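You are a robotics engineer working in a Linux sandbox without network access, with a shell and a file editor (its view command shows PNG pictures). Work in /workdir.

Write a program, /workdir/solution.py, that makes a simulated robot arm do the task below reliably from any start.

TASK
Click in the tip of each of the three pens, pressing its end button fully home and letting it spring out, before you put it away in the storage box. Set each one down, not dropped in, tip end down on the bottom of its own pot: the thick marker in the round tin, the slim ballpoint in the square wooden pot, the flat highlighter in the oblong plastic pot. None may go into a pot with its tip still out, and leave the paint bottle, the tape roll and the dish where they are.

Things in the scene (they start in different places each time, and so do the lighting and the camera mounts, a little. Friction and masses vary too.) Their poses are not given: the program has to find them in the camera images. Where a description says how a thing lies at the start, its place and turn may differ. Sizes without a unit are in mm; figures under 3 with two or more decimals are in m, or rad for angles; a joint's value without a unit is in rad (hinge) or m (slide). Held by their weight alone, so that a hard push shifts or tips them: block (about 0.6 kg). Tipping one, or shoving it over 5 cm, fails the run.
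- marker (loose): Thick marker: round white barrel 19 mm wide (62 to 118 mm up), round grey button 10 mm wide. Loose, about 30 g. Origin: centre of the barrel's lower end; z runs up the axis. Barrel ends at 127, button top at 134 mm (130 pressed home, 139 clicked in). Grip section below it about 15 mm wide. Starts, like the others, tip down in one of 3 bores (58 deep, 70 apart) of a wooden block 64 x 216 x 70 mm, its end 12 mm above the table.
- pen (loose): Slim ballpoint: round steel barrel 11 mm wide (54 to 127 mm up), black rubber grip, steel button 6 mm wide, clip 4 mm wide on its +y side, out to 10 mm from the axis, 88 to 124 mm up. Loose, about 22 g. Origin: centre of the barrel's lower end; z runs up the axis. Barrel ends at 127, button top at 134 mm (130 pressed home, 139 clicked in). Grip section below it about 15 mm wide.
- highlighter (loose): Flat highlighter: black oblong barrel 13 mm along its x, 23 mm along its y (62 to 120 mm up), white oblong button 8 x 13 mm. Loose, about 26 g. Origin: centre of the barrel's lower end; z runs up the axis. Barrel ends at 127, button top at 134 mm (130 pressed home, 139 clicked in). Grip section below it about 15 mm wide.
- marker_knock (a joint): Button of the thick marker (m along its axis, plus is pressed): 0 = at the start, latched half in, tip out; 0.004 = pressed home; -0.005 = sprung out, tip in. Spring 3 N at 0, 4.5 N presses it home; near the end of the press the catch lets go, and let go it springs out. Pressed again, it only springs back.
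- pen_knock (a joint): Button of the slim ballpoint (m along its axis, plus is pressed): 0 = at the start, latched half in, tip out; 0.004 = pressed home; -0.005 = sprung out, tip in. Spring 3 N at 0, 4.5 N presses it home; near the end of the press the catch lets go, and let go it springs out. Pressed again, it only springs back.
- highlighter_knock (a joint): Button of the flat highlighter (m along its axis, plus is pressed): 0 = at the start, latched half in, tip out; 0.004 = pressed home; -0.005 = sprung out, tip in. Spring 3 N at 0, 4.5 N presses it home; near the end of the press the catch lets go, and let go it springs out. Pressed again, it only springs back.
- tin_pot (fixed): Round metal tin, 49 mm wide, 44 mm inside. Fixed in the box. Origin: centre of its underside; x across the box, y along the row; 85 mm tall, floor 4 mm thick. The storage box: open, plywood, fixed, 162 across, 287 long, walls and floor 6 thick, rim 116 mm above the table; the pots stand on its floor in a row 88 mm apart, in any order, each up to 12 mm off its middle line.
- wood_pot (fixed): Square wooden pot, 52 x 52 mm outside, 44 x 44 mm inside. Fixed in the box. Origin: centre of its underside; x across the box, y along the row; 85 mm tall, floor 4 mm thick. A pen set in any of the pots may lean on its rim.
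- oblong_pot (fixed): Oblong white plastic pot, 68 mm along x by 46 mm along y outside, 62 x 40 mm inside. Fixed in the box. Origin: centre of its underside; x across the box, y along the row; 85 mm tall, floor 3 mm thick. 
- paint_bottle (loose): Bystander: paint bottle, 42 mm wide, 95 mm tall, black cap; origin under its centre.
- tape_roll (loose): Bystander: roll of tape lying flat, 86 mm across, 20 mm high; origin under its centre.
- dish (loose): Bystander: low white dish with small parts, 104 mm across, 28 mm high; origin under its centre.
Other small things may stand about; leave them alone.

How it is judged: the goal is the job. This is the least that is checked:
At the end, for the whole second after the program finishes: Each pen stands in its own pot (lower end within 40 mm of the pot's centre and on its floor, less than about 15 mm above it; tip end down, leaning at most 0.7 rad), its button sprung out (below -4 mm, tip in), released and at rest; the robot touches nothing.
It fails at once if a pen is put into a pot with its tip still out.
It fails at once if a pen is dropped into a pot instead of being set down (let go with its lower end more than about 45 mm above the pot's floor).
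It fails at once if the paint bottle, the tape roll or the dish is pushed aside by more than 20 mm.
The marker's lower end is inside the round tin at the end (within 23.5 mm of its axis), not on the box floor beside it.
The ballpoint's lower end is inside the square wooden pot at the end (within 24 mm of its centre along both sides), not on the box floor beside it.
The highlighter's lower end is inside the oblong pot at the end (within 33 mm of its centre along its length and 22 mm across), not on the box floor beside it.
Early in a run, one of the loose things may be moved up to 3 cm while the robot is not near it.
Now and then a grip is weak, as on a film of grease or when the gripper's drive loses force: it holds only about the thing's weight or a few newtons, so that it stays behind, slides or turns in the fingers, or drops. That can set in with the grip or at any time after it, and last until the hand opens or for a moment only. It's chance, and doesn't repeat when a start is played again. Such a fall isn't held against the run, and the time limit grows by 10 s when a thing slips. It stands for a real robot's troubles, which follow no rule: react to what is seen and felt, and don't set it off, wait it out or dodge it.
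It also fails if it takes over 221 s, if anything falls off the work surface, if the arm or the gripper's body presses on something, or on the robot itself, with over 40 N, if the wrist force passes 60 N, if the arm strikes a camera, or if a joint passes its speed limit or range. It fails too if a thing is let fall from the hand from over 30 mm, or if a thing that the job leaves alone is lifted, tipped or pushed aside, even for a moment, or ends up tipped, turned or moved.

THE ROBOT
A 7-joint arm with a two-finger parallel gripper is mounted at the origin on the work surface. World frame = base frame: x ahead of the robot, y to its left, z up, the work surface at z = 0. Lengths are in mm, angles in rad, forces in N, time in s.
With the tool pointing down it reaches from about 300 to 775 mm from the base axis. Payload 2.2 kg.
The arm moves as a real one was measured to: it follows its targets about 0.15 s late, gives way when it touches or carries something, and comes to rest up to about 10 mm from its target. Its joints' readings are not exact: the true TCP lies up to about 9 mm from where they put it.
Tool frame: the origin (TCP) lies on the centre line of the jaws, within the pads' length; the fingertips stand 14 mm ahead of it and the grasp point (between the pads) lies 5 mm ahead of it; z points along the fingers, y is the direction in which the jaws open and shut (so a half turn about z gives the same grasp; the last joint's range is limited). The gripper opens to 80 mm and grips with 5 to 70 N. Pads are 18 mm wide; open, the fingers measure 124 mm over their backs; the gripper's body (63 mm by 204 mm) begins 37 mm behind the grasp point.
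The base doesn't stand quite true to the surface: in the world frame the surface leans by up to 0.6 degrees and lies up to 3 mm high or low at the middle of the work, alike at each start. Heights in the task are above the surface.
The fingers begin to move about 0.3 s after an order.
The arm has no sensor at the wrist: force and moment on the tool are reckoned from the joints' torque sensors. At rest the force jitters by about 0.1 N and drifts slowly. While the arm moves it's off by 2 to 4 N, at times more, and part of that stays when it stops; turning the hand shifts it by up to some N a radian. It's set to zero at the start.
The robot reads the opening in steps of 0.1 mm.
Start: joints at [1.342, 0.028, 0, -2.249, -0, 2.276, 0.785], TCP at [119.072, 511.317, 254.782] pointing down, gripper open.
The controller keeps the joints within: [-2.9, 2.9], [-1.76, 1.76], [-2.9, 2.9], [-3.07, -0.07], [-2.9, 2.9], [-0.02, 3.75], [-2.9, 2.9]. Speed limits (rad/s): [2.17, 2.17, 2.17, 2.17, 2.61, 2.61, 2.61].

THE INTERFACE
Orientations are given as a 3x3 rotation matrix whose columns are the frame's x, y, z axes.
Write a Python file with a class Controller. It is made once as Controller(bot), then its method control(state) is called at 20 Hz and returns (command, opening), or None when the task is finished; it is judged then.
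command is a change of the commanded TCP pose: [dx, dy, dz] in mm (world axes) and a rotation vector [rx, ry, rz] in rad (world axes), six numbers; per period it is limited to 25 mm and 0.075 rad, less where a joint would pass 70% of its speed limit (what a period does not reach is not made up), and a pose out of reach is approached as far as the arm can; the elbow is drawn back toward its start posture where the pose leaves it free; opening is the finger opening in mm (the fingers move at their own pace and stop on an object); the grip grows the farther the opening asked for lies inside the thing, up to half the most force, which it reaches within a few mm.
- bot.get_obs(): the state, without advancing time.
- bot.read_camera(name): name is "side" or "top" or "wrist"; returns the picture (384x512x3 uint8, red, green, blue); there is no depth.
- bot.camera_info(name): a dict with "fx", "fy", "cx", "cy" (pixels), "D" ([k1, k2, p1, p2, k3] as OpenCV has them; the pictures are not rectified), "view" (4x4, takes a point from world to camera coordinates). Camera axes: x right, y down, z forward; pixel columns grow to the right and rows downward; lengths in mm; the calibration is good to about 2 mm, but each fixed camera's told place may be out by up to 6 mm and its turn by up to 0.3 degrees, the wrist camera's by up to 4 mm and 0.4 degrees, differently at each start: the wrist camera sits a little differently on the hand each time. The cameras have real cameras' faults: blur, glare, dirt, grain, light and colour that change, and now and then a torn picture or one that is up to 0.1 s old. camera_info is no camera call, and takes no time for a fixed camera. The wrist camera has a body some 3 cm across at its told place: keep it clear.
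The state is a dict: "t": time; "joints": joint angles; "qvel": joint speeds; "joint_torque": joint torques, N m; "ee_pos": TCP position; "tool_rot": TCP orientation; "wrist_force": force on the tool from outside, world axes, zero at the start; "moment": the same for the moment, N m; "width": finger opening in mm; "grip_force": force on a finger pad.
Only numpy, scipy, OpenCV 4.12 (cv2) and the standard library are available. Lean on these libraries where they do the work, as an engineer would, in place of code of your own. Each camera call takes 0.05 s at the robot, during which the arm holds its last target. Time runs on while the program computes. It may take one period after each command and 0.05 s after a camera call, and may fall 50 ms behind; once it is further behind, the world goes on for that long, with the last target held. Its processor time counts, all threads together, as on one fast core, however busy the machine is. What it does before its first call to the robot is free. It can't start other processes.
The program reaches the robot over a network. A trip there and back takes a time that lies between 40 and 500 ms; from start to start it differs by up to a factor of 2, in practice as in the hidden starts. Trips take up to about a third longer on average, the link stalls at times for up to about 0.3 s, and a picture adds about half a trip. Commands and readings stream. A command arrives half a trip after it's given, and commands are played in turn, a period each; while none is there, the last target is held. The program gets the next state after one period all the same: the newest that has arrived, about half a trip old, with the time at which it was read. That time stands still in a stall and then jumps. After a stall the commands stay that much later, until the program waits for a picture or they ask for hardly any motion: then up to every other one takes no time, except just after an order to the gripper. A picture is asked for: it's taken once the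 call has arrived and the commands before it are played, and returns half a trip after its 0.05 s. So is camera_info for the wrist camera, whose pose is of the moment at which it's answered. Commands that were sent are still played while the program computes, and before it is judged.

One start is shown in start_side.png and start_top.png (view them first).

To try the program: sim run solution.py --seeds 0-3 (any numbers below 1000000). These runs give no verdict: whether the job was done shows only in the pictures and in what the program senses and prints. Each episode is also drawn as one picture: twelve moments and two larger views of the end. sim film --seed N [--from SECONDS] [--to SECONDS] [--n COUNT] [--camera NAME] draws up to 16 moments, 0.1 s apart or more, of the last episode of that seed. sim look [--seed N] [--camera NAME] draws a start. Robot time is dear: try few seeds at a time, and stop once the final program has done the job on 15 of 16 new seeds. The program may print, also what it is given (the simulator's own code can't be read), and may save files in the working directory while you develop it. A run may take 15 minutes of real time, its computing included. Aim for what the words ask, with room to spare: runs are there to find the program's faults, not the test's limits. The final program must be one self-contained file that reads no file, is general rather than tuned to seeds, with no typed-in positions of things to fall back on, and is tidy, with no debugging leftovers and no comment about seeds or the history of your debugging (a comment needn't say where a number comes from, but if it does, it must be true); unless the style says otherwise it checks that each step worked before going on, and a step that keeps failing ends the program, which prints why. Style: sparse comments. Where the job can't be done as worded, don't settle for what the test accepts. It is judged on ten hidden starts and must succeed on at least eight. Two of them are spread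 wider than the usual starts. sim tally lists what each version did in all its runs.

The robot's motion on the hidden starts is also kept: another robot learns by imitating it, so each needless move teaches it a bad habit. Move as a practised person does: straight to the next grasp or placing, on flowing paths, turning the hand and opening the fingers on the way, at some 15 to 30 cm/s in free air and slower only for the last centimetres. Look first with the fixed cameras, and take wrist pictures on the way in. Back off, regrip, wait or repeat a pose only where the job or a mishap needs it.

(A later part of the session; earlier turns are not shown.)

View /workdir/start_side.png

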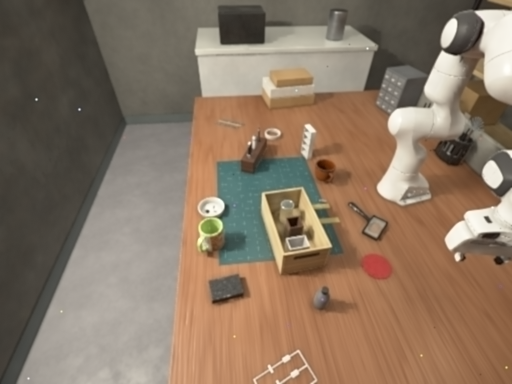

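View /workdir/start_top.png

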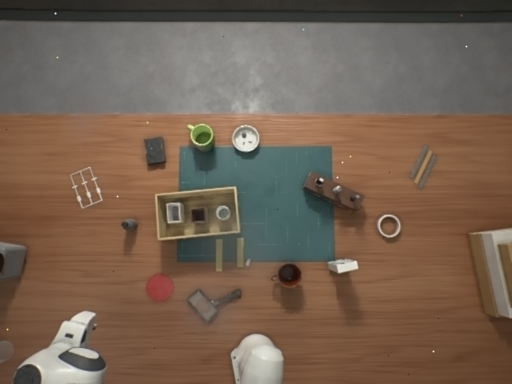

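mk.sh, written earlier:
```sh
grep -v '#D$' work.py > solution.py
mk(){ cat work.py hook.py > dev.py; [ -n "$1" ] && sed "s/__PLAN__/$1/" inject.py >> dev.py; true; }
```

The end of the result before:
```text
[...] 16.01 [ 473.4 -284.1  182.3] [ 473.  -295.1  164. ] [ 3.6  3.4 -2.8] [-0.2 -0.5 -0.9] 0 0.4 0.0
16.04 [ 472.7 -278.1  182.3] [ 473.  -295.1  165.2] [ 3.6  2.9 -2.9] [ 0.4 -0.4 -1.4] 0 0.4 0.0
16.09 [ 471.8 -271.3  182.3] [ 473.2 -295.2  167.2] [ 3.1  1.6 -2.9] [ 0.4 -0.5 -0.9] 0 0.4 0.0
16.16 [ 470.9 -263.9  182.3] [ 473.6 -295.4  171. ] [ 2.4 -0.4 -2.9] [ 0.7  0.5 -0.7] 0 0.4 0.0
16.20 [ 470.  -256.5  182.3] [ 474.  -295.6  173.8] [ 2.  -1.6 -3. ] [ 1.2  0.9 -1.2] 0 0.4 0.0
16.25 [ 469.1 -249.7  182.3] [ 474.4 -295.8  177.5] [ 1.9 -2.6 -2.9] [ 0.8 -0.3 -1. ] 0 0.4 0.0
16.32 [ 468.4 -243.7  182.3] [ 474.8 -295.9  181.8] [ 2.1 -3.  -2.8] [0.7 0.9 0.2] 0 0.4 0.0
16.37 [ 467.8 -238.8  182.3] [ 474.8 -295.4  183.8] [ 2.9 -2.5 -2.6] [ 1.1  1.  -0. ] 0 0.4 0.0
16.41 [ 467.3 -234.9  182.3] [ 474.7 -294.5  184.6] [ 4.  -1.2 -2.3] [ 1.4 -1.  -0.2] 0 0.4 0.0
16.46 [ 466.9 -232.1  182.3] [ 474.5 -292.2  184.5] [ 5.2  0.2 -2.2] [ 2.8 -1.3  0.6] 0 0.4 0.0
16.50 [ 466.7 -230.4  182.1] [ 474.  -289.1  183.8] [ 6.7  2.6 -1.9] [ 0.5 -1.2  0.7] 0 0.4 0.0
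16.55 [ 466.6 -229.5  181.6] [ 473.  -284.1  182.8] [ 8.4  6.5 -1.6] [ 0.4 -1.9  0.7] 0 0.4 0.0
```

```bash
cd /workdir && cat mk.sh && cat -n work.py | sed -n 1,460p
```

```bash
cd /workdir && cat -n work.py | sed -n 460,900p
```

```text
grep -v '#D$' work.py > solution.py
mk(){ cat work.py hook.py > dev.py; [ -n "$1" ] && sed "s/__PLAN__/$1/" inject.py >> dev.py; true; }
     1	"""Click in three pens and put each into its own pot. Lengths in mm, angles in rad."""
     2	import copy
     3	import itertools
     4	from collections import namedtuple
     5	
     6	import cv2
     7	import numpy as np
     8	from scipy import optimize
     9	from scipy.spatial.transform import Rotation
    10	
    11	PENS = ("marker", "pen", "highlighter")
    12	BARREL = {"marker": 19, "pen": 11, "highlighter": 13}
    13	BORE_FLOOR, POT_FLOOR, POT_RIM, BOX_RIM = 12, 10, 91, 116
    14	BUTTON_HOME, BUTTON_START, BUTTON_OUT = 130, 134, 139
    15	PRESS_FACE, GRASP_POINT = 15, 5  # ahead of the TCP
    16	HOLD_AT = 112  # up the pen
    17	CARRY = 168  # height of a carried pen's lower end
    18	PEN_MIDDLE, LYING_AXIS = 70, 7.5
    19	OPEN = 42
    20	ASLANT = HOLD_AT, np.pi / 4, 0  # how a lying pen is gripped to be stood up
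    21	TRIES = 3
    22	PERIOD = 0.05
    23	UP = np.array([0, 0, 1.0])
    24	UPRIGHT = np.array([[0, 1, 0], [1, 0, 0], [0, 0, -1.0]])  # a pen's axes in a hand that holds it straight
    25	
    26	
    27	class Failure(Exception):
    28	    pass
    29	
    30	
    31	class Slipped(Exception):
    32	    pass
    33	
    34	
    35	def rot_z(a):
    36	    return Rotation.from_rotvec(a * UP).as_matrix()
    37	
    38	
    39	def frame(pos, rot):
    40	    out = np.eye(4)
    41	    out[:3, :3], out[:3, 3] = rot, pos
    42	    return out
    43	
    44	
    45	def ring(r, z, n=20):
    46	    a = np.arange(n) * 2 * np.pi / n
    47	    return np.c_[r * np.cos(a), r * np.sin(a), np.full(n, z)]
    48	
    49	
    50	def rect(w, l, z, radius=0):
    51	    corners = np.array([[1, 1, 0], [-1, 1, 0], [-1, -1, 0], [1, -1, 0]]) * [w / 2 - radius, l / 2 - radius, 0]
    52	    return (corners[:, None] + ring(radius, z, 12 if radius else 1)).reshape(-1, 3)
    53	
    54	
    55	def carried(parts, pose):
    56	    return [p @ pose[:3, :3].T + pose[:3, 3] for p in parts]
    57	
    58	
    59	def placed(parts, pos, yaw=0.0):
    60	    return carried(parts, frame(pos, rot_z(yaw)))
    61	
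    62	
    63	def pen_parts(name, top=BUTTON_OUT, whole=False):
    64	    """Convex parts from the top down: button face, button, barrel, and the grip or else the bore's mouth."""
    65	    if name == "marker":
    66	        face, barrel = ring(5, top), [np.r_[ring(7, 127), ring(9.5, 118), ring(9.5, 62)]]
    67	    elif name == "pen":
    68	        face, barrel = ring(3, top), [np.r_[ring(4.5, 127), ring(5.5, 124), ring(5.5, 58)]]
    69	    else:
    70	        face = rect(8, 13, top, 1.5)
    71	        barrel = [np.r_[rect(11, 18, 127, 2), rect(11, 18, 120, 2)], np.r_[rect(13, 23, 120, 4), rect(13, 23, 64, 4)]]
    72	    last = np.r_[ring(7.5, 54), ring(7.5, 20), ring(4, 0)] if whole else ring(8, 58)
    73	    return [face, np.r_[face, face + (127 - top) * UP], *barrel, last]
    74	
    75	
    76	BLOCK = [rect(64, 216, 70), np.r_[rect(64, 216, 70), rect(64, 216, 0)]]
    77	BOX = [rect(162, 287, BOX_RIM), rect(150, 275, BOX_RIM)]
    78	POTS = {"marker": [ring(24.5, POT_RIM, 32), ring(22, POT_RIM, 32)],
    79	        "pen": [rect(52, 52, POT_RIM), rect(44, 44, POT_RIM)],
    80	        "highlighter": [rect(68, 46, POT_RIM), rect(62, 40, POT_RIM)]}
    81	
    82	
    83	def bore(block, i):
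    84	    return block[:3] + rot_z(block[3]) @ [0, 70 * (i - 1), BORE_FLOOR]
    85	
    86	
    87	def slot(box, i):
    88	    return box[:3] + rot_z(box[3]) @ [0, 88 * (i - 1), 0]
    89	
    90	
    91	def both_fingers(parts, width):
    92	    return [(p + [0, width / 2, 0]) * [1, s, 1] for s in (1, -1) for p in parts]
    93	
    94	
    95	def pad_faces(width):
    96	    side = np.array([[8.8, 0, -4], [8.8, 9, -4], [8.8, 9, 10.2], [8.8, 0, 10.2]])
    97	    back = np.array([[8.8, 0, -4], [8.8, 8, -4], [-8.8, 8, -4], [-8.8, 0, -4]])
    98	    return both_fingers([side, back, side * [1, 0.58, 1] + [0, 9, 0]], width)
    99	
   100	
   101	def finger_solids(width):
   102	    tip = np.r_[rect(20, 17, 11), rect(20, 17, -6)] + [0, 7.5, 0]
   103	    shank = np.r_[rect(24, 9, -4) + [0, 12, 0], rect(26, 18, -30) + [0, 22, 0]]
   104	    return both_fingers([tip, shank], width)
   105	
   106	
   107	def sample(image, uv, border=0, how=cv2.INTER_LINEAR):
   108	    return cv2.remap(image, uv.astype(np.float32), None, how, borderValue=border)
   109	
   110	
   111	class View:
   112	    """An undistorted picture and the pose of the camera that took it."""
   113	
   114	    def __init__(self, rgb, info, pose):
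   115	        self.k = np.array([[info["fx"], 0, info["cx"]], [0, info["fy"], info["cy"]], [0, 0, 1]])
   116	        self.rgb = cv2.undistort(rgb, self.k, np.asarray(info["D"], float))
   117	        self.pose = pose
   118	        self.log = np.log(self.rgb.astype(np.float32) + 12)
   119	        self.hidden = np.ones(rgb.shape[:2], np.uint8)
   120	        self.hidden[4:-4, 4:-4] = 0
   121	        self.tensors = {}
   122	
   123	    def project(self, pts):
   124	        c = (pts - self.pose[:3, 3]) @ (self.pose[:3, :3] @ self.k.T)
   125	        return c[..., :2] / np.maximum(c[..., 2:], 1.0)
   126	
   127	    def within(self, other):
   128	        """The same view, with coordinates taken in another frame."""
   129	        view = copy.copy(self)
   130	        view.pose = np.linalg.inv(other) @ self.pose
   131	        return view
   132	
   133	    def without(self, parts):
   134	        view = copy.copy(self)
   135	        view.hidden, view.tensors = self.hidden | cv2.dilate(self.mask(parts), np.ones((3, 3))), {}
   136	        return view
   137	
   138	    def mask(self, parts):
   139	        out = np.zeros_like(self.hidden)
   140	        for part in parts:
   141	            hull = cv2.convexHull(np.clip(self.project(part), -2000, 2000).astype(np.float32))
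   142	            cv2.fillConvexPoly(out, np.round(hull * 8).astype(np.int32), 1, shift=3)
   143	        return out
   144	
   145	    def brightness(self, parts, without=()):
   146	        area = self.mask(parts) > (self.mask(without) | self.hidden)
   147	        return np.median(self.log[area, 1:].mean(1)) if area.sum() > 8 else np.nan
   148	
   149	    def plane(self, image, centre, yaw, half, step):
   150	        """The image resampled on a level grid: rows along x, columns along y."""
   151	        xs, ys = (np.arange(-round(h / step), round(h / step) + 1) * step for h in half)
   152	        grid = np.stack(np.meshgrid(xs, ys, [0.0], indexing="ij"), -1)[:, :, 0] @ rot_z(yaw).T + centre
   153	        uv = self.project(grid).astype(np.float32)
   154	        return cv2.remap(image, uv, None, cv2.INTER_LINEAR, borderMode=cv2.BORDER_REPLICATE), grid
   155	
   156	    def outline(self, parts, spacing, hollow=False):
   157	        """Points on the visible outlines of convex parts (nearest first) and their image normals."""
   158	        taken, pts, normals = self.hidden.copy(), [np.zeros((0, 3))], [np.zeros((0, 2))]
   159	        for part in parts:
   160	            uv = self.project(part)
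   161	            start = cv2.convexHull(uv.astype(np.float32), returnPoints=False)[:, 0]
   162	            end = np.roll(start, -1)
   163	            length = np.linalg.norm(uv[end] - uv[start], axis=1)
   164	            run = np.r_[0, np.cumsum(length)]
   165	            at = np.arange(spacing / 2, min(run[-1], 4000), spacing)
   166	            if not len(at):
   167	                continue
   168	            i = np.searchsorted(run, at) - 1
   169	            a, b = start[i], end[i]
   170	            p = part[a] + (part[b] - part[a]) * ((at - run[i]) / length[i])[:, None]
   171	            free = sample(taken, self.project(p)[None], 1, cv2.INTER_NEAREST)[0] == 0
   172	            pts.append(p[free])
   173	            normals.append(((uv[b] - uv[a])[:, ::-1] * [1, -1] / length[i, None])[free])
   174	            if not hollow:
   175	                taken |= cv2.dilate(self.mask([part]), np.ones((3, 3)))
   176	        return np.concatenate(pts), np.concatenate(normals)
   177	
   178	    def tensor(self, blur):
   179	        """Colour structure tensor, scaled by local contrast so that wood grain counts little."""
   180	        if blur not in self.tensors:
   181	            img = cv2.GaussianBlur(cv2.medianBlur(self.log, 3), (0, 0), blur)
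   182	            gx, gy = (cv2.Sobel(img, -1, *d, scale=blur / 8) for d in ((1, 0), (0, 1)))
   183	            j = cv2.merge([cv2.transform(a, np.ones((1, 3))) for a in (gx * gx, gx * gy, gy * gy)])
   184	            energy = j[..., 0] + j[..., 2]
   185	            j /= (energy + 0.7 * cv2.blur(np.minimum(energy, 0.02), (19, 19)) + 3e-4)[..., None]
   186	            j[self.hidden > 0] = (0.1, 0, 0.1)
   187	            self.tensors[blur] = j
   188	        return self.tensors[blur]
   189	
   190	    def support(self, pts, normals, blur):
   191	        """Mean edge evidence, at most 1, for each set of points in a batch."""
   192	        if not len(normals):
   193	            return np.zeros(len(pts))
   194	        j = sample(self.tensor(blur), self.project(pts), (0.1, 0, 0.1))
   195	        nx, ny = normals.T
   196	        w = np.c_[nx * nx - 0.5 * ny * ny, 3 * nx * ny, ny * ny - 0.5 * nx * nx].astype(np.float32)
   197	        return j.reshape(len(j), -1) @ w.ravel() / len(w)
   198	
   199	    def fit(self, parts, pose, reach, step, blur, hollow=False):
   200	        """Best (x, y, z, yaw) of the parts within reach of pose, and its edge evidence."""
   201	        pose, reach, step = (np.array(a, float) for a in (pose, reach, step))
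   202	        pts, normals = self.outline(placed(parts, pose[:3], pose[3]), 3 * blur, hollow)
   203	        x, y, z = (pts - pose[:3]).T
   204	
   205	        def cost(d):
   206	            d = np.atleast_2d(d)
   207	            c, s = np.cos(d[:, 3:]), np.sin(d[:, 3:])
   208	            moved = np.stack([c * x - s * y, s * x + c * y, 0 * c + z], -1) + (pose + d)[:, None, :3]
   209	            return 0.02 * ((d / (reach + 1e-6)) ** 2).sum(1) - self.support(moved, normals, blur)
   210	
   211	        ticks = (np.arange(-round(r / s), round(r / s) + 1) * s for r, s in zip(reach, step))
   212	        grid = np.array(list(itertools.product(*ticks)))
   213	        best = grid[np.argmin(np.concatenate([cost(g) for g in np.array_split(grid, len(grid) // 400 + 1)]))]
   214	        axes = np.diag(step)[reach > 0]
   215	        simplex = np.r_[np.zeros((1, len(axes))), 0.5 * np.eye(len(axes))]
   216	        res = optimize.minimize(lambda a: cost(best + a @ axes)[0], simplex[0], method="Nelder-Mead",
   217	                                options=dict(initial_simplex=simplex, xatol=0.03, fatol=1e-3))
   218	        return pose + best + res.x @ axes, -res.fun
   219	
   220	
   221	def ramp(a, zero, one):
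   222	    return np.clip((a - zero) / (one - zero), 0, 1)
   223	
   224	
   225	def outside(pts, pose, half):
   226	    return (abs((pts - pose[:3]) @ rot_z(pose[3]))[..., :2] > half).any(-1)
   227	
   228	
   229	def along(a, n, axis):
   230	    return cv2.blur(a, (1, n) if axis == 0 else (n, 1))
   231	
   232	
   233	def search_table(top, image, height, degrees, score, allowed=lambda grid: True):
   234	    """Best (x, y, 0, yaw) for a score map that is worked out on 3 mm cells at the given height."""
   235	    flat, grid = top.plane(image, [540, 0, height], 0, (330, 540), 3)
   236	    radius = np.hypot(grid[..., 0], grid[..., 1])
   237	    allowed = np.uint8(allowed(grid) & (radius > 330) & (radius < 780))
   238	    h, w = allowed.shape
   239	    found = []
   240	    for yaw in np.radians(np.arange(-90, 90, degrees)):
   241	        c, s = abs(np.cos(yaw)), abs(np.sin(yaw))
   242	        size = int(w * c + h * s), int(w * s + h * c)
   243	        turn = cv2.getRotationMatrix2D(((w - 1) / 2, (h - 1) / 2), -np.degrees(yaw), 1)
   244	        turn[:, 2] += np.subtract(size, (w, h)) / 2
   245	        scores = score(cv2.warpAffine(flat, turn, size, borderMode=cv2.BORDER_REPLICATE))
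   246	        _, best, _, at = cv2.minMaxLoc(scores, cv2.warpAffine(allowed, turn, size))
   247	        j, i = cv2.invertAffineTransform(turn) @ [*at, 1]
   248	        found.append((np.r_[grid[0, 0, :2] + [3 * i, 3 * j], 0, yaw], best))
   249	    return max(found, key=lambda f: f[1])
   250	
   251	
   252	def find_box(top):
   253	    def score(lum):
   254	        sides = []
   255	        for axis, offset, length in ((0, 26, 91), (1, 47, 49)):
   256	            a, b = lum - np.roll(lum, 2, axis), lum - np.roll(lum, -2, axis)
   257	            ridge = along(np.clip(np.minimum(a, b) / 2 + (a + b) / 4, -0.1, 0.2), length, 1 - axis)
   258	            sides += [np.roll(ridge, k, axis) for k in (offset, -offset)]
   259	        return (sum(sides) / 4 + np.minimum.reduce(sides)) / 2
   260	
   261	    return search_table(top, top.log[..., :2].mean(2), BOX_RIM, 2.5, score)
   262	
   263	
   264	def against_table(top):
   265	    """Redness, yellowness and lightness relative to the table's wood."""
   266	    log = cv2.medianBlur(top.log, 3)
   267	    middle = log[60:-60, 60:-60]
   268	    r, g, b = cv2.split(log - np.median(middle[middle[..., 0] - middle[..., 1] > 0.05], 0))
   269	    return r - g, g - b, g
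   270	
   271	
   272	def find_block(top, box, ruled_out):
   273	    red, yellow, light = against_table(top)
   274	    like = ramp(red, -0.3, -0.17) * ramp(red, 0.25, 0.12) * ramp(yellow, -0.015, -0.07) * ramp(light, 0.22, 0.02)
   275	
   276	    def score(img):
   277	        like = img[..., 3].copy()
   278	        inner, outer = cv2.blur(like, (71, 21)), cv2.blur(like, (85, 35))
   279	        sides = []
   280	        for axis, offset, length in ((0, 11, 69), (1, 36, 19)):
   281	            d = along(np.roll(img, 1, axis) - np.roll(img, -1, axis), 9, 1 - axis)
   282	            edge = along(np.minimum(np.sqrt((d * d) @ np.float32([1, 1, 1, 0])), 0.3), length, 1 - axis)
   283	            sides += [np.roll(edge, k, axis) for k in (offset, -offset)]
   284	        return 1.7 * inner - 1.4 * outer + sum(sides) / 4 + np.minimum.reduce(sides)
   285	
   286	    def allowed(grid):
   287	        free = outside(grid, box, (105, 170))
   288	        for pose in ruled_out:
   289	            free &= outside(grid, pose, (50, 50))
   290	        return free
   291	
   292	    return search_table(top, np.dstack([top.log, like]), 70, 4, score, allowed)
   293	
   294	
   295	def best_order(scores):
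   296	    """Assign one name to each of three places; scores[i][name]. Also gives the lead over the runner-up."""
   297	    ranked = sorted(((sum(s[n] for s, n in zip(scores, order)), order) for order in itertools.permutations(PENS)), reverse=True)
   298	    return ranked[0][1], ranked[0][0] - ranked[1][0]
   299	
   300	
   301	def find_pots(top, box):
   302	    """Which pot stands where: the wooden one is dark, the others show a pale rim."""
   303	    x, y = np.meshgrid(*[np.arange(-26, 27) * 1.5] * 2, indexing="ij")
   304	    inset = {"marker": np.hypot(x, y) - 23, "highlighter": np.maximum(abs(x) - 32.5, abs(y) - 21.5)}
   305	    shapes = {n: np.float32(np.exp(-(d / 3.5) ** 2) + 0.3 * (d < 0)) for n, d in inset.items()}
   306	    shapes["pen"] = -np.float32(ramp(np.maximum(abs(x), abs(y)), 28, 20))
   307	    scores, places = [], []
   308	    for i in range(3):
   309	        patch, grid = top.plane(top.log[..., 2].copy(), slot(box, i) + POT_RIM * UP, box[3], (57, 45), 1.5)
   310	        peaks = {n: cv2.minMaxLoc(cv2.matchTemplate(patch, s, cv2.TM_CCOEFF_NORMED)) for n, s in shapes.items()}
   311	        scores.append({n: p[1] for n, p in peaks.items()})
   312	        places.append({n: grid[p[3][1] + 26, p[3][0] + 26] - POT_RIM * UP for n, p in peaks.items()})
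   313	    order, lead = best_order(scores)
   314	    return {n: p[n] for n, p in zip(order, places)}, lead
   315	
   316	
   317	def name_pens(view, block):
   318	    """Which pen stands in which bore, from outlines and from light and dark."""
   319	    wood = view.brightness(placed(BLOCK[:1], block[:3], block[3]))
   320	    scores = [{} for _ in range(3)]
   321	    for i, name in itertools.product(range(3), PENS):
   322	        parts = pen_parts(name, BUTTON_START)
   323	        pose, edges = view.fit(parts, [*bore(block, i), block[3]], [2, 2, 0, 0], [1, 1, 1, 1], 1.0)
   324	        parts = placed(parts, pose[:3], pose[3])
   325	        barrel = view.brightness(parts[2:-1], parts[:2])
   326	        shade = {"marker": barrel - wood, "pen": 0, "highlighter": (view.brightness(parts[:1]) - barrel) / 2}[name]
   327	        scores[i][name] = edges + 0.5 * np.nan_to_num(shade)
   328	    return best_order(scores)
   329	
   330	
   331	def changed(before, after):
   332	    change = np.log((after.rgb + np.float32(35)) / (before.rgb + np.float32(35)))
   333	    change = cv2.GaussianBlur(change - np.median(change, 1, keepdims=True), (0, 0), 0.8)  # flicker runs along rows
   334	    return np.minimum(np.linalg.norm(change - cv2.blur(change, (41, 41)), axis=2), 0.5)
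   335	
   336	
   337	def streak_score(change):
   338	    third = cv2.blur(change, (13, 3))
   339	    third = third - np.minimum(np.roll(third, 7, 0), np.roll(third, -7, 0))
   340	    thirds = [np.roll(third, k, 1) for k in (-14, 0, 14)]
   341	    return (np.minimum.reduce(thirds) * 3 + sum(thirds) / 3) / 4
   342	
   343	
   344	def clutter(top):
   345	    """What stands out from its surroundings and is not wood, mat or masking tape."""
   346	    red, yellow, light = against_table(top)
   347	    flat = ((abs(red) < 0.13) & (abs(yellow) < 0.12) & (light > -0.8) | (red < -0.42) & (yellow < -0.12)
   348	            | (abs(red + 0.2) < 0.18) & (yellow > -0.08) & (light > 0))
   349	    around = np.log(cv2.medianBlur(top.rgb, 61).astype(np.float32) + 12)
   350	    found = np.float32(~flat & (abs(cv2.blur(top.log, (2, 2)) - around).max(2) > 0.4))
   351	    return cv2.morphologyEx(found, cv2.MORPH_OPEN, np.ones((2, 2)))
   352	
   353	
   354	def fit_lying(view, name, guess):
   355	    """Pose of the middle of a lying pen, its y towards the button; the evidence; its lead over the reverse."""
   356	    parts = [p[:, [1, 2, 0]] - [0, PEN_MIDDLE, 0] for p in pen_parts(name, whole=True)]
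   357	    parts = parts[2:] + parts[1:2]
   358	    fits = []
   359	    for flip in (0, np.pi):
   360	        pose, _ = view.fit(parts, np.add(guess, [0, 0, 0, flip]), [33, 33, 0, 0.2], [3, 3, 1, 0.04], 2.5)
   361	        fits.append(view.fit(parts, pose, [4, 4, 0, 0.04], [1, 1, 1, 0.02], 1.0))
   362	    print("  lying", fits)  #D
   363	    pose, seen = max(fits, key=lambda f: f[1])
   364	    return pose, seen, abs(fits[0][1] - fits[1][1])
   365	
   366	
   367	def heading(v):
   368	    return np.arctan2(v[1], v[0])
   369	
   370	
   371	def hand_at(yaw, tilt=0.0):
   372	    """Tool pointing down, then tilted about the jaws' axis so that its camera side rises."""
   373	    return Rotation.from_euler("ZYX", [yaw, -tilt, np.pi]).as_matrix()
   374	
   375	
   376	def across(pose):
   377	    """Tool down, jaws along this pose's x, in the way round that keeps the last joint mid-range."""
   378	    middle = heading(pose) + 1.2
   379	    return hand_at(middle + (pose[3] - middle) % np.pi - np.pi / 2)
   380	
   381	
   382	def low_grip(lying, height, tilt, flip):
   383	    """Hand pose with the fingertips on the table, astride a lying pen at this height up it."""
   384	    point = lying[:3] + rot_z(lying[3]) @ [0, height - PEN_MIDDLE, 9 * (np.cos(tilt) + abs(np.sin(tilt))) - LYING_AXIS]
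   385	    rot = hand_at(lying[3] - np.pi / 2 + flip, tilt)
   386	    return frame(point - GRASP_POINT * rot[:, 2], rot)
   387	
   388	
   389	def lying_frame(lying):
   390	    rot = rot_z(lying[3])[:, [2, 0, 1]]
   391	    return frame(lying[:3] - PEN_MIDDLE * rot[:, 2], rot)
   392	
   393	
   394	def level_over(pos, height=215):
   395	    return Leg(np.r_[pos[:2], height], hand_at(heading(pos) + 0.8), 280, 0.3)
   396	
   397	
   398	def descent(hand):
   399	    tcp = hand[:3, 3]
   400	    return [Leg(tcp + 190 * UP, hand[:3, :3]), Leg(tcp + 20 * UP, None, 160, 0.2), Leg(tcp + 4 * UP, None, 25, 0.3)]
   401	
   402	
   403	def turn_between(a, b):
   404	    return Rotation.from_matrix(b @ a.T).as_rotvec()
   405	
   406	
   407	def turned(rot, turn):
   408	    return Rotation.from_rotvec(turn).as_matrix() @ rot
   409	
   410	
   411	# Speed in mm/s, overlap with the leg before in s, downward push at the end in N.
   412	Leg = namedtuple("Leg", "pos rot speed overlap push", defaults=(None, 280, 0.0, 0.0))
   413	
   414	
   415	class Arm:
   416	    """Blended paths, led by a model of the arm's springs and friction so that it stays on them."""
   417	
   418	    LINKS = ((0, 0.333, 0), (0, 0, -1), (0, 0.316, 1), (0.0825, 0, 1), (-0.0825, 0.384, -1), (0, 0, 1), (0.088, 0, 1))
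   419	    RANGE = np.array([[-2.9, -1.76, -2.9, -3.07, -2.9, -0.02, -2.9], [2.9, 1.76, 2.9, -0.07, 2.9, 3.75, 2.9]])
   420	    JOINT_SPRING = np.diag([40, 30, 50, 25, 35, 25, 10])
   421	    JOINT_DAMPER = np.diag([7, 6, 5, 7, 3.6, 2.6, 1.3])
   422	    FRICTION = np.array([0.9, 1.35, 0.65, 0.55, 0.9, 0.75, 0.35])
   423	    DROOP = np.array([0, -0.55, 0, 0.15, 0, 0.07, 0])
   424	
   425	    def __init__(self, state):
   426	        self.pos, self.rot = state["ee_pos"].copy(), state["tool_rot"].copy()
   427	        self.sent = self.pos, self.rot
   428	        self.joints, self.rates, self.rub = state["joints"].copy(), np.zeros(7), np.zeros(7)
   429	        self.sag, self.push, self.velocity = np.zeros(3), 0.0, np.zeros(6)
   430	        self.opening = 80
   431	
   432	    def jacobians(self):
   433	        """Of the TCP, the flange and the elbow, in metres."""
   434	        link, axes, origins = np.eye(4), [], []
   435	        for (a, d, twist), q in zip(self.LINKS, self.joints):
   436	            tip = Rotation.from_rotvec([twist * np.pi / 2, 0, 0]).as_matrix()
   437	            link = link @ frame([a, 0, 0] + d * tip[:, 2], tip @ rot_z(q))
   438	            axes.append(link[:3, 2])
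   439	            origins.append(link[:3, 3])
   440	        axes, origins = np.array(axes), np.array(origins)
   441	        tcp, flange, elbow = (np.cross(axes, p - origins).T for p in
   442	                              (origins[6] + 0.2056 * axes[6], origins[6] + 0.107 * axes[6], origins[3]))
   443	        return np.r_[tcp, axes.T], flange, elbow * (np.arange(7) < 3)
   444	
   445	    def step(self, change):
   446	        self.velocity = change
   447	        self.pos, self.rot = self.pos + change[:3], turned(self.rot, change[3:])
   448	        jac, flange, elbow = self.jacobians()
   449	        to_mm = np.array([1000, 1000, 1000, 1, 1, 1])
   450	        drift = -0.65 * PERIOD * self.joints * (np.arange(7) == 2)
   451	        rates = np.clip((drift + np.linalg.pinv(jac) @ (change / to_mm - jac @ drift)) / PERIOD, -2, 2)
   452	        self.joints = self.joints + rates * PERIOD
   453	        self.rub = np.clip(self.rub + rates * PERIOD / 0.003, -1, 1)
   454	        shift, spin = flange.T @ flange, jac[3:].T @ jac[3:]
   455	        torque = (self.FRICTION * self.rub + self.DROOP - self.push * jac[2]
   456	                  + (self.JOINT_DAMPER + 37 * shift + 2 * spin) @ rates
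   457	                  + (8 * elbow.T @ elbow + 3.5 * shift) @ (rates - self.rates) / PERIOD)
   458	        self.rates = rates
   459	        lead = to_mm * (jac @ np.linalg.solve(self.JOINT_SPRING + 580 * shift + 11.5 * spin, torque))
   460	        move = self.pos + lead[:3] - self.sag - self.sent[0]
```

```text
   460	        move = self.pos + lead[:3] - self.sag - self.sent[0]
   461	        turn = turn_between(self.sent[1], turned(self.rot, lead[3:]))
   462	        move, turn = (v * min(1, most / (np.linalg.norm(v) + 1e-9)) for v, most in ((move, 22), (turn, 0.065)))
   463	        self.sent = self.sent[0] + move, turned(self.sent[1], turn)
   464	        return np.r_[move, turn], self.opening
   465	
   466	    def resync(self, state):
   467	        """At rest: an error beyond what friction explains is put down to sag."""
   468	        error = state["ee_pos"] - self.pos
   469	        excess = error - np.clip(error, -3.5, 3.5)
   470	        self.pos, self.sag, self.joints = self.pos + excess, self.sag + excess, state["joints"].copy()
   471	
   472	    def can_run(self, *legs):
   473	        model = copy.copy(self)
   474	        return all(abs(model.rates).max() < 1.5 and (np.diff([self.RANGE[0], model.joints, self.RANGE[1]], axis=0) > 0.08).all()
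   475	                   for _ in model.move(*legs))
   476	
   477	    def hold(self, seconds):
   478	        for _ in range(round(seconds / PERIOD)):
   479	            yield self.step(np.zeros(6))
   480	
   481	    def brake(self):
   482	        for change in np.outer(np.linspace(1, 0, 8)[1:], self.velocity):
   483	            yield self.step(change)
   484	
   485	    def move(self, *legs, opening=None, early=0.3):
   486	        """Run the legs; a new opening is ordered so many seconds before the end."""
   487	        pos, rot, push, end, plan = self.pos, self.rot, self.push, 0, []
   488	        for leg in legs:
   489	            goal = rot if leg.rot is None else leg.rot
   490	            turn = turn_between(rot, goal)
   491	            length = np.linalg.norm(leg.pos - pos)
   492	            cruise = max(length / leg.speed, np.linalg.norm(turn) / 0.9)
   493	            ramp_up = np.sin(np.linspace(0, np.pi, 12 if length > 50 else 8)[1:-1])
   494	            share = np.convolve(np.ones(int(cruise / PERIOD) + 1), ramp_up)
   495	            start = max(end - round(leg.overlap / PERIOD), 0)
   496	            plan.append((start, share / share.sum(), np.r_[leg.pos - pos, turn, leg.push - push]))
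   497	            pos, rot, push, end = leg.pos, goal, leg.push, max(end, start + len(share))
   498	        changes = np.zeros((end, 7))
   499	        for start, share, total in plan:
   500	            changes[start:start + len(share)] += np.outer(share, total)
   501	        for i, change in enumerate(changes):
   502	            if opening is not None and (end - i) * PERIOD <= early:
   503	                self.opening = opening
   504	            self.push += change[6]
   505	            yield self.step(change[:6])
   506	
   507	
   508	class Controller:
   509	    def __init__(self, bot):
   510	        self.bot = bot
   511	        self.state = bot.get_obs()
   512	        self.arm = Arm(self.state)
   513	        self.start = Leg(self.arm.pos, self.arm.rot, 280, 0.45)
   514	        self.felt = []
   515	        self.standing, self.clicked = {}, set()
   516	        self.held = frame((HOLD_AT + GRASP_POINT) * UP, UPRIGHT)
   517	        self.steps = self.job()
   518	
   519	    def control(self, state):
   520	        self.state = state
   521	        self.felt.append([*state["ee_pos"], state["grip_force"]])
   522	        try:
   523	            return next(self.steps, None)
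   524	        except Failure as why:
   525	            print("Stopped:", why)
   526	            return None
   527	
   528	    def job(self):
   529	        self.survey()
   530	        self.calibrate()
   531	        yield from self.find_pens()
   532	        names = sorted(PENS, key=lambda n: np.linalg.norm(self.on_pen(n, 0) - self.box[:3]))
   533	        yield from self.click(names[::-1])
   534	        for name in names:
   535	            yield from self.put_away(name)
   536	        yield from self.arm.move(*self.withdrawal())
   537	        print("All three pens are clicked in and put away.")
   538	
   539	    def put_away(self, name):
   540	        for attempt in range(TRIES + 1):
   541	            try:
   542	                lift = (yield from self.take(name, attempt > 0)) if name in self.standing else None
   543	                if lift is None:
   544	                    self.standing.pop(name, None)
   545	                    guess = yield from self.search(name)
   546	                    if guess is None:
   547	                        return
   548	                    lift = yield from self.pick_up(name, guess)
   549	                yield from self.holding(self.arm.move(*lift, self.viewpoint(name)))
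   550	                yield from self.set_down(name)
   551	                self.standing.pop(name, None)
   552	                return
   553	            except Slipped:
   554	                print(f"The {name} slipped.")
   555	                print("  at", self.state["t"], self.state["ee_pos"], self.state["width"], self.state["grip_force"])  #D
   556	                if name in self.standing and np.linalg.norm((self.state["ee_pos"] - self.on_pen(name, 0))[:2]) > 25:
   557	                    del self.standing[name]
   558	                foot = self.foot_in_pot(name)
   559	                self.arm.opening = OPEN
   560	                yield from self.arm.brake()
   561	                if np.linalg.norm(foot[:2]) < 12 and foot[2] < 60:
   562	                    return
   563	        raise Failure(f"the {name} keeps slipping")
   564	
   565	    # Seeing
   566	
   567	    def picture(self, camera):
   568	        info = self.bot.camera_info(camera)
   569	        return View(self.bot.read_camera(camera), info, np.linalg.inv(info["view"]))
   570	
   571	    def survey(self):
   572	        for _ in range(TRIES):
   573	            self.top = self.picture("top")
   574	            self.box, seen = find_box(self.top)
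   575	            self.pots, lead = find_pots(self.top, self.box)
   576	            print("survey", self.box, round(seen, 2), list(self.pots), round(lead, 2))  #D
   577	            if seen > 0.045 and lead > 0.1:
   578	                self.pots_from_top = self.pots
   579	                return
   580	        raise Failure("cannot make out the box and its pots")
   581	
   582	    def calibrate(self):
   583	        """Time the link, and correct the wrist camera's told place from where it sees the pads."""
   584	        for _ in range(TRIES):
   585	            self.lens = self.bot.camera_info("wrist")
   586	            s = self.bot.get_obs()
   587	            self.mount = np.linalg.inv(self.lens["view"] @ frame(s["ee_pos"], s["tool_rot"]))
   588	            view, pads = View(self.bot.read_camera("wrist"), self.lens, self.mount), pad_faces(80)
   589	            self.lag = self.bot.get_obs()["t"] - s["t"]
   590	            pose, _ = view.fit(pads, [-1, 0, -1, 0], [6, 6, 6, 0], [1, 1, 1.5, 1], 2.0, True)
   591	            pose, seen = view.fit(pads, pose, [2, 2, 2, 0], [0.5, 0.5, 0.5, 1], 1.0, True)
   592	            print("calibrate", pose, round(seen, 2), "lag", round(self.lag, 2))  #D
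   593	            if seen > 0.35:
   594	                self.mount[:3, 3] -= pose[:3]
   595	                return
   596	        raise Failure("cannot see the fingers in the wrist camera")
   597	
   598	    def look(self, hide_fingers=True):
   599	        yield from self.arm.hold(0.15)
   600	        rgb = self.bot.read_camera("wrist")
   601	        self.state = s = self.bot.get_obs()
   602	        print("look", round(s["t"], 1), s["ee_pos"] - self.arm.pos)  #D
   603	        self.arm.resync(s)
   604	        self.hand = frame(s["ee_pos"], s["tool_rot"])
   605	        view = View(rgb, self.lens, self.hand @ self.mount)
   606	        view.hidden[-22:] = 1  # the gripper's body
   607	        return view.without(carried(finger_solids(s["width"]), self.hand)) if hide_fingers else view
   608	
   609	    def fit_block(self, view, reach, depth):
   610	        pens = [placed(pen_parts(name, BUTTON_OUT if name in self.clicked else BUTTON_START), bore(np.zeros(4), i))
   611	                for name, i in self.standing.items()]
   612	        parts = sum(pens, []) + BLOCK
   613	        pose, _ = view.fit(parts, self.block, [reach, reach, 0, 0.2], [3, 3, 1, 0.04], 3.0)
   614	        pose, _ = view.fit(parts, pose, [4, 4, depth, 0.03], [2, 2, 3, 0.015], 2.0)
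   615	        pose, seen = view.fit(parts, pose, [1, 1, 2, 0.01], [1, 1, 2, 0.01], 1.0)
   616	        print("  block", pose, round(seen, 2))  #D
   617	        if seen > 0.42:
   618	            self.block = pose
   619	        return seen > 0.42
   620	
   621	    def find_pens(self):
   622	        ruled_out = []
   623	        for _ in range(TRIES):
   624	            self.block, seen = find_block(self.top, self.box, ruled_out)
   625	            print("block", self.block, round(seen, 2))  #D
   626	            ruled_out.append(self.block)
   627	            for reach in (39, 69):
   628	                rot = across(self.block)
   629	                yield from self.arm.move(Leg(self.block[:3] - 10 * rot[:, 0] + 245 * UP, rot))
   630	                view = yield from self.look()
   631	                if self.fit_block(view, reach, 15):
   632	                    order, lead = name_pens(view, self.block)
   633	                    print(order, round(lead, 2))  #D
   634	                    self.standing = {name: i for i, name in enumerate(order)}
   635	                    if lead > 0.1 and self.fit_block(view, 6, 9):
   636	                        return
   637	                    self.standing = {}
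   638	        raise Failure("cannot find the block with its three pens")
   639	
   640	    def fit_held(self, view, name):
   641	        """Follow a pen that has plainly slid or turned between the pads."""
   642	        jaws, axis = np.array([0, 1, 0]), self.held[:3, 2]
   643	        pivot = frame(GRASP_POINT * UP, np.c_[np.cross(axis, jaws), axis, jaws])
   644	        held = np.linalg.inv(pivot) @ self.held
   645	        view, parts = view.within(self.hand @ pivot), carried(pen_parts(name, whole=True), held)
   646	        _, unmoved = view.fit(parts, np.zeros(4), [1.5, 3, 0, 0.02], [1.5, 3, 1, 0.02], 1.0)
   647	        pose, _ = view.fit(parts, [0, -8, 0, 0], [4, 14, 0, 0.3], [2, 2, 1, 0.03], 2.0)
   648	        pose, moved = view.fit(parts, pose, [2, 2, 0, 0.03], [1, 1, 1, 0.015], 1.0)
   649	        print("  held", round(unmoved, 2), pose, round(moved, 2), round(self.state["width"], 1), round(self.state["grip_force"]))  #D
   650	        if unmoved < 0.33 and moved > max(unmoved + 0.15, 0.4):
   651	            self.held = pivot @ frame(pose[:3], rot_z(pose[3])) @ held
   652	
   653	    def fit_pot(self, view, name):
   654	        in_hand = finger_solids(self.state["width"]) + carried(pen_parts(name, whole=True), self.held)
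   655	        view = view.without(carried(in_hand, self.hand))
   656	        from_box = np.linalg.inv(frame(self.box[:3], rot_z(self.box[3])))
   657	        parts = BOX + [p for n, pos in self.pots.items() for p in carried(placed(POTS[n], pos, self.box[3]), from_box)]
   658	        box, _ = view.fit(parts, self.box, [27, 27, 0, 0.04], [3, 3, 1, 0.02], 3.0, True)
   659	        box, whole = view.fit(parts, box, [4, 4, 12, 0.02], [2, 2, 3, 0.01], 1.5, True)
   660	        shift = frame(box[:3], rot_z(box[3])) @ from_box
   661	        pots = dict(zip(self.pots, carried(self.pots.values(), shift)))
   662	        pot, seen = view.fit(POTS[name], [*pots[name], box[3]], [7, 7, 0, 0], [1, 1, 1, 1], 1.0, True)
   663	        print("  pot", box - self.box, round(whole, 2), pot[:3] - pots[name], round(seen, 2))  #D
   664	        if whole < 0.3 or seen < 0.3:
   665	            return False
   666	        self.box, self.pots = box, {**pots, name: pot[:3]}
   667	        return True
   668	
   669	    # Feeling
   670	
   671	    def wait(self, done, seconds):
   672	        for _ in range(round(seconds / PERIOD)):
   673	            if done(self.state):
   674	                return True
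   675	            yield from self.arm.hold(PERIOD)
   676	        return False
   677	
   678	    def bear_down(self, done, excess, most):
   679	        """Push ever harder until done, so slowly that the link's lag adds only about excess newtons."""
   680	        last, count = None, 0
   681	        while count < 2 and self.arm.push < most:
   682	            if self.state["t"] != last:
   683	                last, count = self.state["t"], count + 1 if done(self.state) else 0
   684	                self.arm.push += PERIOD * excess / max(self.lag, 0.35)
   685	            yield from self.arm.hold(PERIOD)
   686	
   687	    def holding(self, steps):
   688	        for command in steps:
   689	            yield command
   690	            if self.state["width"] < 3:
   691	                raise Slipped
   692	
   693	    # Acting
   694	
   695	    def on_pen(self, name, height):
   696	        return bore(self.block, self.standing[name]) + height * UP
   697	
   698	    def click(self, names):
   699	        """Press each button just home with the shut fingertips; one forced far past home can jam."""
   700	        arm, legs = self.arm, []
   701	        rot = across(self.block)
   702	        arm.opening, self.felt = 0, []
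   703	        for name in names:
   704	            home = self.on_pen(name, BUTTON_HOME + PRESS_FACE)
   705	            yield from arm.move(*legs, Leg(home + 22 * UP, rot, 160, 0.2), Leg(home + UP, None, 40, 0.15, 2.5))
   706	            rest, settled = self.state["wrist_force"][2], self.state["t"] + self.lag + 0.1
   707	            yield from self.bear_down(
   708	                lambda s: s["t"] > settled and (s["grip_force"] > 2.7 or s["wrist_force"][2] > rest + 9), 2.0, 16)
   709	            legs = [Leg(home + 10 * UP, None, 20), Leg(home + 22 * UP, None, 60, 0.3)]
   710	        yield from arm.move(*legs, Leg(self.on_pen(names[-1], 182), None, 80, 0.3), opening=OPEN)
   711	        yield from self.wait(lambda s: s["ee_pos"][2] > home[2] + 14, 1.5)
   712	        self.clicked |= {name for name in names if self.sprang_out(name)}
   713	
   714	    def sprang_out(self, name):
   715	        """A freed button follows the fingertips up for 9 mm, a latched one for 4."""
   716	        felt = np.array(self.felt)
   717	        felt = felt[np.linalg.norm(felt[:, :3] - self.on_pen(name, BUTTON_HOME + PRESS_FACE), axis=1) < 20]
   718	        if not len(felt):
   719	            return False
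   720	        height, force = felt[felt[:, 2].argmin():, 2:].T
   721	        height = height - height[0]
   722	        print("  click", name, felt[felt[:, 2].argmin(), :3] - self.on_pen(name, BUTTON_HOME + PRESS_FACE), "max %.1f" % felt[:, 3].max(), " ".join("%.1f:%.1f" % zf for zf in zip(height, force) if 1 < zf[0] < 13))  #D
   723	        followed = height[force > 0.2].max(initial=0)
   724	        readings_lost = followed > 2.5 and not ((height > followed) & (height < 8)).any()
   725	        return felt[:, 3].max() > 2.5 and (followed > 5.5 or readings_lost)
   726	
   727	    def withdrawal(self):
   728	        """The leg that lifts the fingers clear of the pens' tops, if they are not already."""
   729	        rise = self.block[2] + 215 - self.arm.pos[2]
   730	        return [Leg(self.arm.pos + rise * UP, None, 200)] if rise > 35 else []
   731	
   732	    def hover(self, name):
   733	        """Look at a standing pen from just above it, and click it again if its button stayed in."""
   734	        for attempt in range(TRIES + 1):
   735	            above = self.on_pen(name, 182)
   736	            if np.linalg.norm(above - self.arm.pos) > 10:
   737	                yield from self.arm.move(*self.withdrawal(), Leg(above, across(self.block), 280, 0.45))
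   738	            view = yield from self.look()
   739	            seen = self.fit_block(view, 39, 3)
   740	            if seen and name in self.clicked:
   741	                return view
   742	            if seen and attempt < TRIES:
   743	                print(f"Pressing the {name} again.")
   744	                yield from self.click([name])
   745	        raise Failure(f"the {name}'s button does not spring out" if seen else "cannot see the block")
   746	
   747	    def take(self, name, in_doubt):
   748	        """Grip a pen that stands in the block. Gives the legs that draw it out, or None if it is gone."""
   749	        arm = self.arm
   750	        view = yield from self.hover(name)
   751	        foot, yaw = self.on_pen(name, 0), self.block[3]
   752	        turn = 0.8 if name == "highlighter" else 0
   753	        pose, seen = view.fit(pen_parts(name)[:-1], [*foot, yaw], [2, 2, 0, turn], [1, 1, 1, 0.1], 1.0)
   754	        print("  pen", name, pose - [*foot, yaw], round(seen, 2))  #D
   755	        if in_doubt and seen < 0.28:
   756	            return None
   757	        yield from arm.move(Leg(self.on_pen(name, 175), across(pose)),
   758	                            Leg(self.on_pen(name, HOLD_AT + GRASP_POINT), None, 100, 0.3), opening=0, early=0.15)
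   759	        yield from self.grip(BARREL[name] - 3, BARREL[name] + 5)
   760	        offset = self.state["tool_rot"].T @ (foot + HOLD_AT * UP - self.state["ee_pos"])
   761	        print("  grip", round(self.state["t"], 1), offset, round(self.state["width"], 1), round(self.state["grip_force"]))  #D
   762	        self.held = frame(offset * [1, 0, 1] + HOLD_AT * UP, UPRIGHT)
   763	        self.stance = across(self.box) @ UPRIGHT
   764	        return [Leg(arm.pos + (CARRY - BORE_FLOOR) * UP, None, 160)]
   765	
   766	    def grip(self, least, most):
   767	        firm = yield from self.wait(lambda s: s["grip_force"] > 10 or s["width"] < 3, 1.2 + 2 * self.lag)
   768	        if not (firm and least < self.state["width"] < most):
   769	            raise Slipped
   770	
   771	    def viewpoint(self, name):
   772	        yaw = heading(self.over_pot(name, CARRY).rot[:, 0])
   773	        return Leg(self.pots[name] + (CARRY + HOLD_AT + GRASP_POINT) * UP, hand_at(yaw), 280, 0.55)
   774	
   775	    def over_pot(self, name, height, speed=140, overlap=0.0, push=0.0):
   776	        """The leg that stands the held pen in line with its pot, lower end at this height."""
   777	        foot = self.pots[name] + height * UP - 40 * self.stance[:, 2] * [1, 1, 0]
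   778	        hand = frame(foot, self.stance) @ np.linalg.inv(self.held)
   779	        return Leg(hand[:3, 3], hand[:3, :3], speed, overlap, push)
   780	
   781	    def insertion(self, name):
   782	        mouth = self.over_pot(name, POT_RIM + 45)
   783	        blend = 0.4 if mouth.rot[2, 2] < -0.99 else 0.0
   784	        return [mouth, self.over_pot(name, POT_FLOOR + 12, 140, blend), self.over_pot(name, POT_FLOOR + 1, 40, 0.3, 1.5)]
   785	
   786	    def foot_in_pot(self, name):
   787	        """The held pen's lower end, from the middle of its pot's floor."""
   788	        foot = frame(self.state["ee_pos"], self.state["tool_rot"]) @ self.held[:, 3]
   789	        return foot[:3] - self.pots[name] - POT_FLOOR * UP
   790	
   791	    def release(self):
   792	        self.arm.opening, gripped = OPEN, self.state["width"]
   793	        yield from self.arm.move(Leg(self.arm.pos))
   794	        if not (yield from self.wait(lambda s: s["width"] > gripped + 4, 3)):
   795	            raise Failure("the fingers do not open")
   796	
   797	    def set_down(self, name):
   798	        arm = self.arm
   799	        for _ in range(TRIES):
   800	            view = yield from self.look(hide_fingers=False)
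   801	            if self.state["width"] < 3:
   802	                raise Slipped
   803	            self.fit_held(view, name)
   804	            if not self.fit_pot(view, name):
   805	                continue
   806	            rest = self.state["wrist_force"][2]
   807	            yield from self.holding(arm.move(*self.insertion(name)))
   808	            yield from self.holding(self.bear_down(
   809	                lambda s: s["wrist_force"][2] > rest + 3.5 or self.foot_in_pot(name)[2] < -5, 3.5, 16))
   810	            print("  seat", round(self.state["t"], 1), self.foot_in_pot(name), round(arm.push, 1), self.state["wrist_force"][2] - rest)  #D
   811	            if self.foot_in_pot(name)[2] < 12:
   812	                yield from self.release()
   813	                return
   814	            yield from self.holding(arm.move(self.over_pot(name, CARRY), self.viewpoint(name)._replace(overlap=0)))
   815	        raise Failure(f"cannot get the {name} into its pot")
   816	
   817	    # After a fall
   818	
   819	    def furniture(self):
   820	        block = np.r_[rect(64, 216, 0), rect(70, 220, 70), rect(30, 170, 155)]
   821	        box = np.r_[rect(162, 287, 0), rect(162, 287, 130)]
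   822	        return placed([block], self.block[:3], self.block[3]) + placed([box], self.box[:3], self.box[3])
   823	
   824	    def search(self, name):
   825	        """Compare the top picture with the first one. None if the pen fell into its own pot."""
   826	        arm = self.arm
   827	        over_pot = np.linalg.norm((arm.pos - self.pots[name])[:2]) < 100
   828	        yield from arm.move(*self.withdrawal(), self.start)
   829	        yield from arm.hold(0.2)
   830	        top = self.picture("top")
   831	        change = changed(self.top, top)
   832	        guess, streak = search_table(top, change * (1 - top.mask(self.furniture())), LYING_AXIS, 4, streak_score)
   833	        mouth, _ = top.plane(change, self.pots_from_top[name] + POT_RIM * UP, self.box[3], (24, 24), 3)
   834	        print("  search", guess, round(streak, 2), np.percentile(mouth, 97))  #D
   835	        if streak > 0.1:
   836	            self.clutter = clutter(top) * (1 - top.mask(placed([rect(40, 190, LYING_AXIS)], guess[:3], guess[3])))
   837	            return guess
   838	        if not over_pot or np.percentile(mouth, 97) < 0.25:
   839	            raise Failure(f"the {name} fell where it cannot be seen or reached")
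   840	        print(f"The {name} fell into its own pot.")
   841	        return None
   842	
   843	    def has_room(self, hand, pen=()):
   844	        """Whether the gripper's body, the fingers and any pen fit at this low pose."""
   845	        body = np.mgrid[-32:33:16, -102:103:12, -110:-31:13].reshape(3, -1).T
   846	        fingers = np.mgrid[-10:11:10, -45:46:15, -30:15:11].reshape(3, -1).T
   847	        camera = self.mount[:3, 3] + np.mgrid[-20:21:20, -20:21:20, -20:21:20].reshape(3, -1).T
   848	        pts = np.concatenate([*carried([body, fingers, camera], hand), *pen])
   849	        in_box = ~outside(pts, self.box, (89, 151)) & (pts[:, 2] < BOX_RIM + 10)
   850	        in_block = ~outside(pts, self.block, (40, 116)) & (pts[:, 2] < (160 if self.standing else 80))
   851	        elsewhere = (pts[:, 2] < 100) & outside(pts, self.box, (105, 167)) & outside(pts, self.block, (56, 132))
   852	        cluttered = sample(self.clutter, self.top.project(pts * [1, 1, 0.5])[None])[0] * elsewhere
   853	        return not in_box.any() and not in_block.any() and cluttered.sum() < 5
   854	
   855	    def can_get(self, hand, pen=()):
   856	        return self.has_room(hand, pen) and self.arm.can_run(level_over(hand[:3, 3]), *descent(hand))
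   857	
   858	    def touch_table(self, hand):
   859	        yield from self.arm.move(*descent(hand))
   860	        yield from self.arm.hold(self.lag)
   861	        rest = self.state["wrist_force"][2]
   862	        yield from self.bear_down(lambda s: s["wrist_force"][2] > rest + 3, 3, 14)
   863	
   864	    def pinch(self, hand):
   865	        yield from self.touch_table(hand)
   866	        yield from self.arm.move(Leg(self.arm.pos + UP), opening=0)
   867	        yield from self.grip(8, 27)
   868	        return [Leg(self.arm.pos + 230 * UP, None, 160), level_over(self.arm.pos, 285)]
   869	
   870	    def make_room(self, name, lying):
   871	        """Move a fallen pen to the nearest place where the tilted hand can take it."""
   872	        grips = itertools.product((70, 45, 95, 25, 115), (0, 0.4, -0.4, 0.75), (0, np.pi))
   873	        grip = next((g for g in grips if self.can_get(low_grip(lying, *g))), None)
   874	        places = [np.array([x, y, lying[2], yaw]) for x in range(440, 661, 40) for y in range(-320, 321, 40)
   875	                  for yaw in np.arange(8) * np.pi / 4]
   876	        places.sort(key=lambda p: np.linalg.norm((p - lying)[:2]) - 40 * np.cos(p[3] - lying[3]))
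   877	        margins = [[x, y, 0, 0] for x, y in ((20, 20), (20, -20), (-20, 20), (-20, -20))]
   878	        place = grip and next((p for p in places
   879	                               if all(self.has_room(low_grip(p + m, *ASLANT)) for m in margins)
   880	                               and self.can_get(low_grip(p, *grip), carried(pen_parts(name, whole=True), lying_frame(p)))
   881	                               and self.can_get(low_grip(p, *ASLANT))), None)
   882	        print("  make room", grip, place)  #D
   883	        if place is None:
   884	            raise Failure(f"the {name} lies where the hand cannot get at it")
   885	        lift = yield from self.pinch(low_grip(lying, *grip))
   886	        yield from self.holding(self.arm.move(lift[0], level_over(place, 240)))
   887	        yield from self.holding(self.touch_table(low_grip(place, *grip)))
   888	        yield from self.release()
   889	        yield from self.arm.move(Leg(self.arm.pos + 190 * UP, None, 200))
   890	        return place
   891	
   892	    def pick_up(self, name, guess):
   893	        """Grip a lying pen with the hand tilted, so that the opposite tilt stands it up."""
   894	        for _ in range(TRIES):
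   895	            away = (guess - self.box)[:2]
   896	            yield from self.arm.move(level_over(guess[:2] + 50 * away / np.linalg.norm(away)))
   897	            view = (yield from self.look()).without(self.furniture())
   898	            lying, seen, lead = fit_lying(view, name, [*guess[:2], self.block[2] + LYING_AXIS, guess[3]])
   899	            if seen < 0.3:
   900	                continue
```

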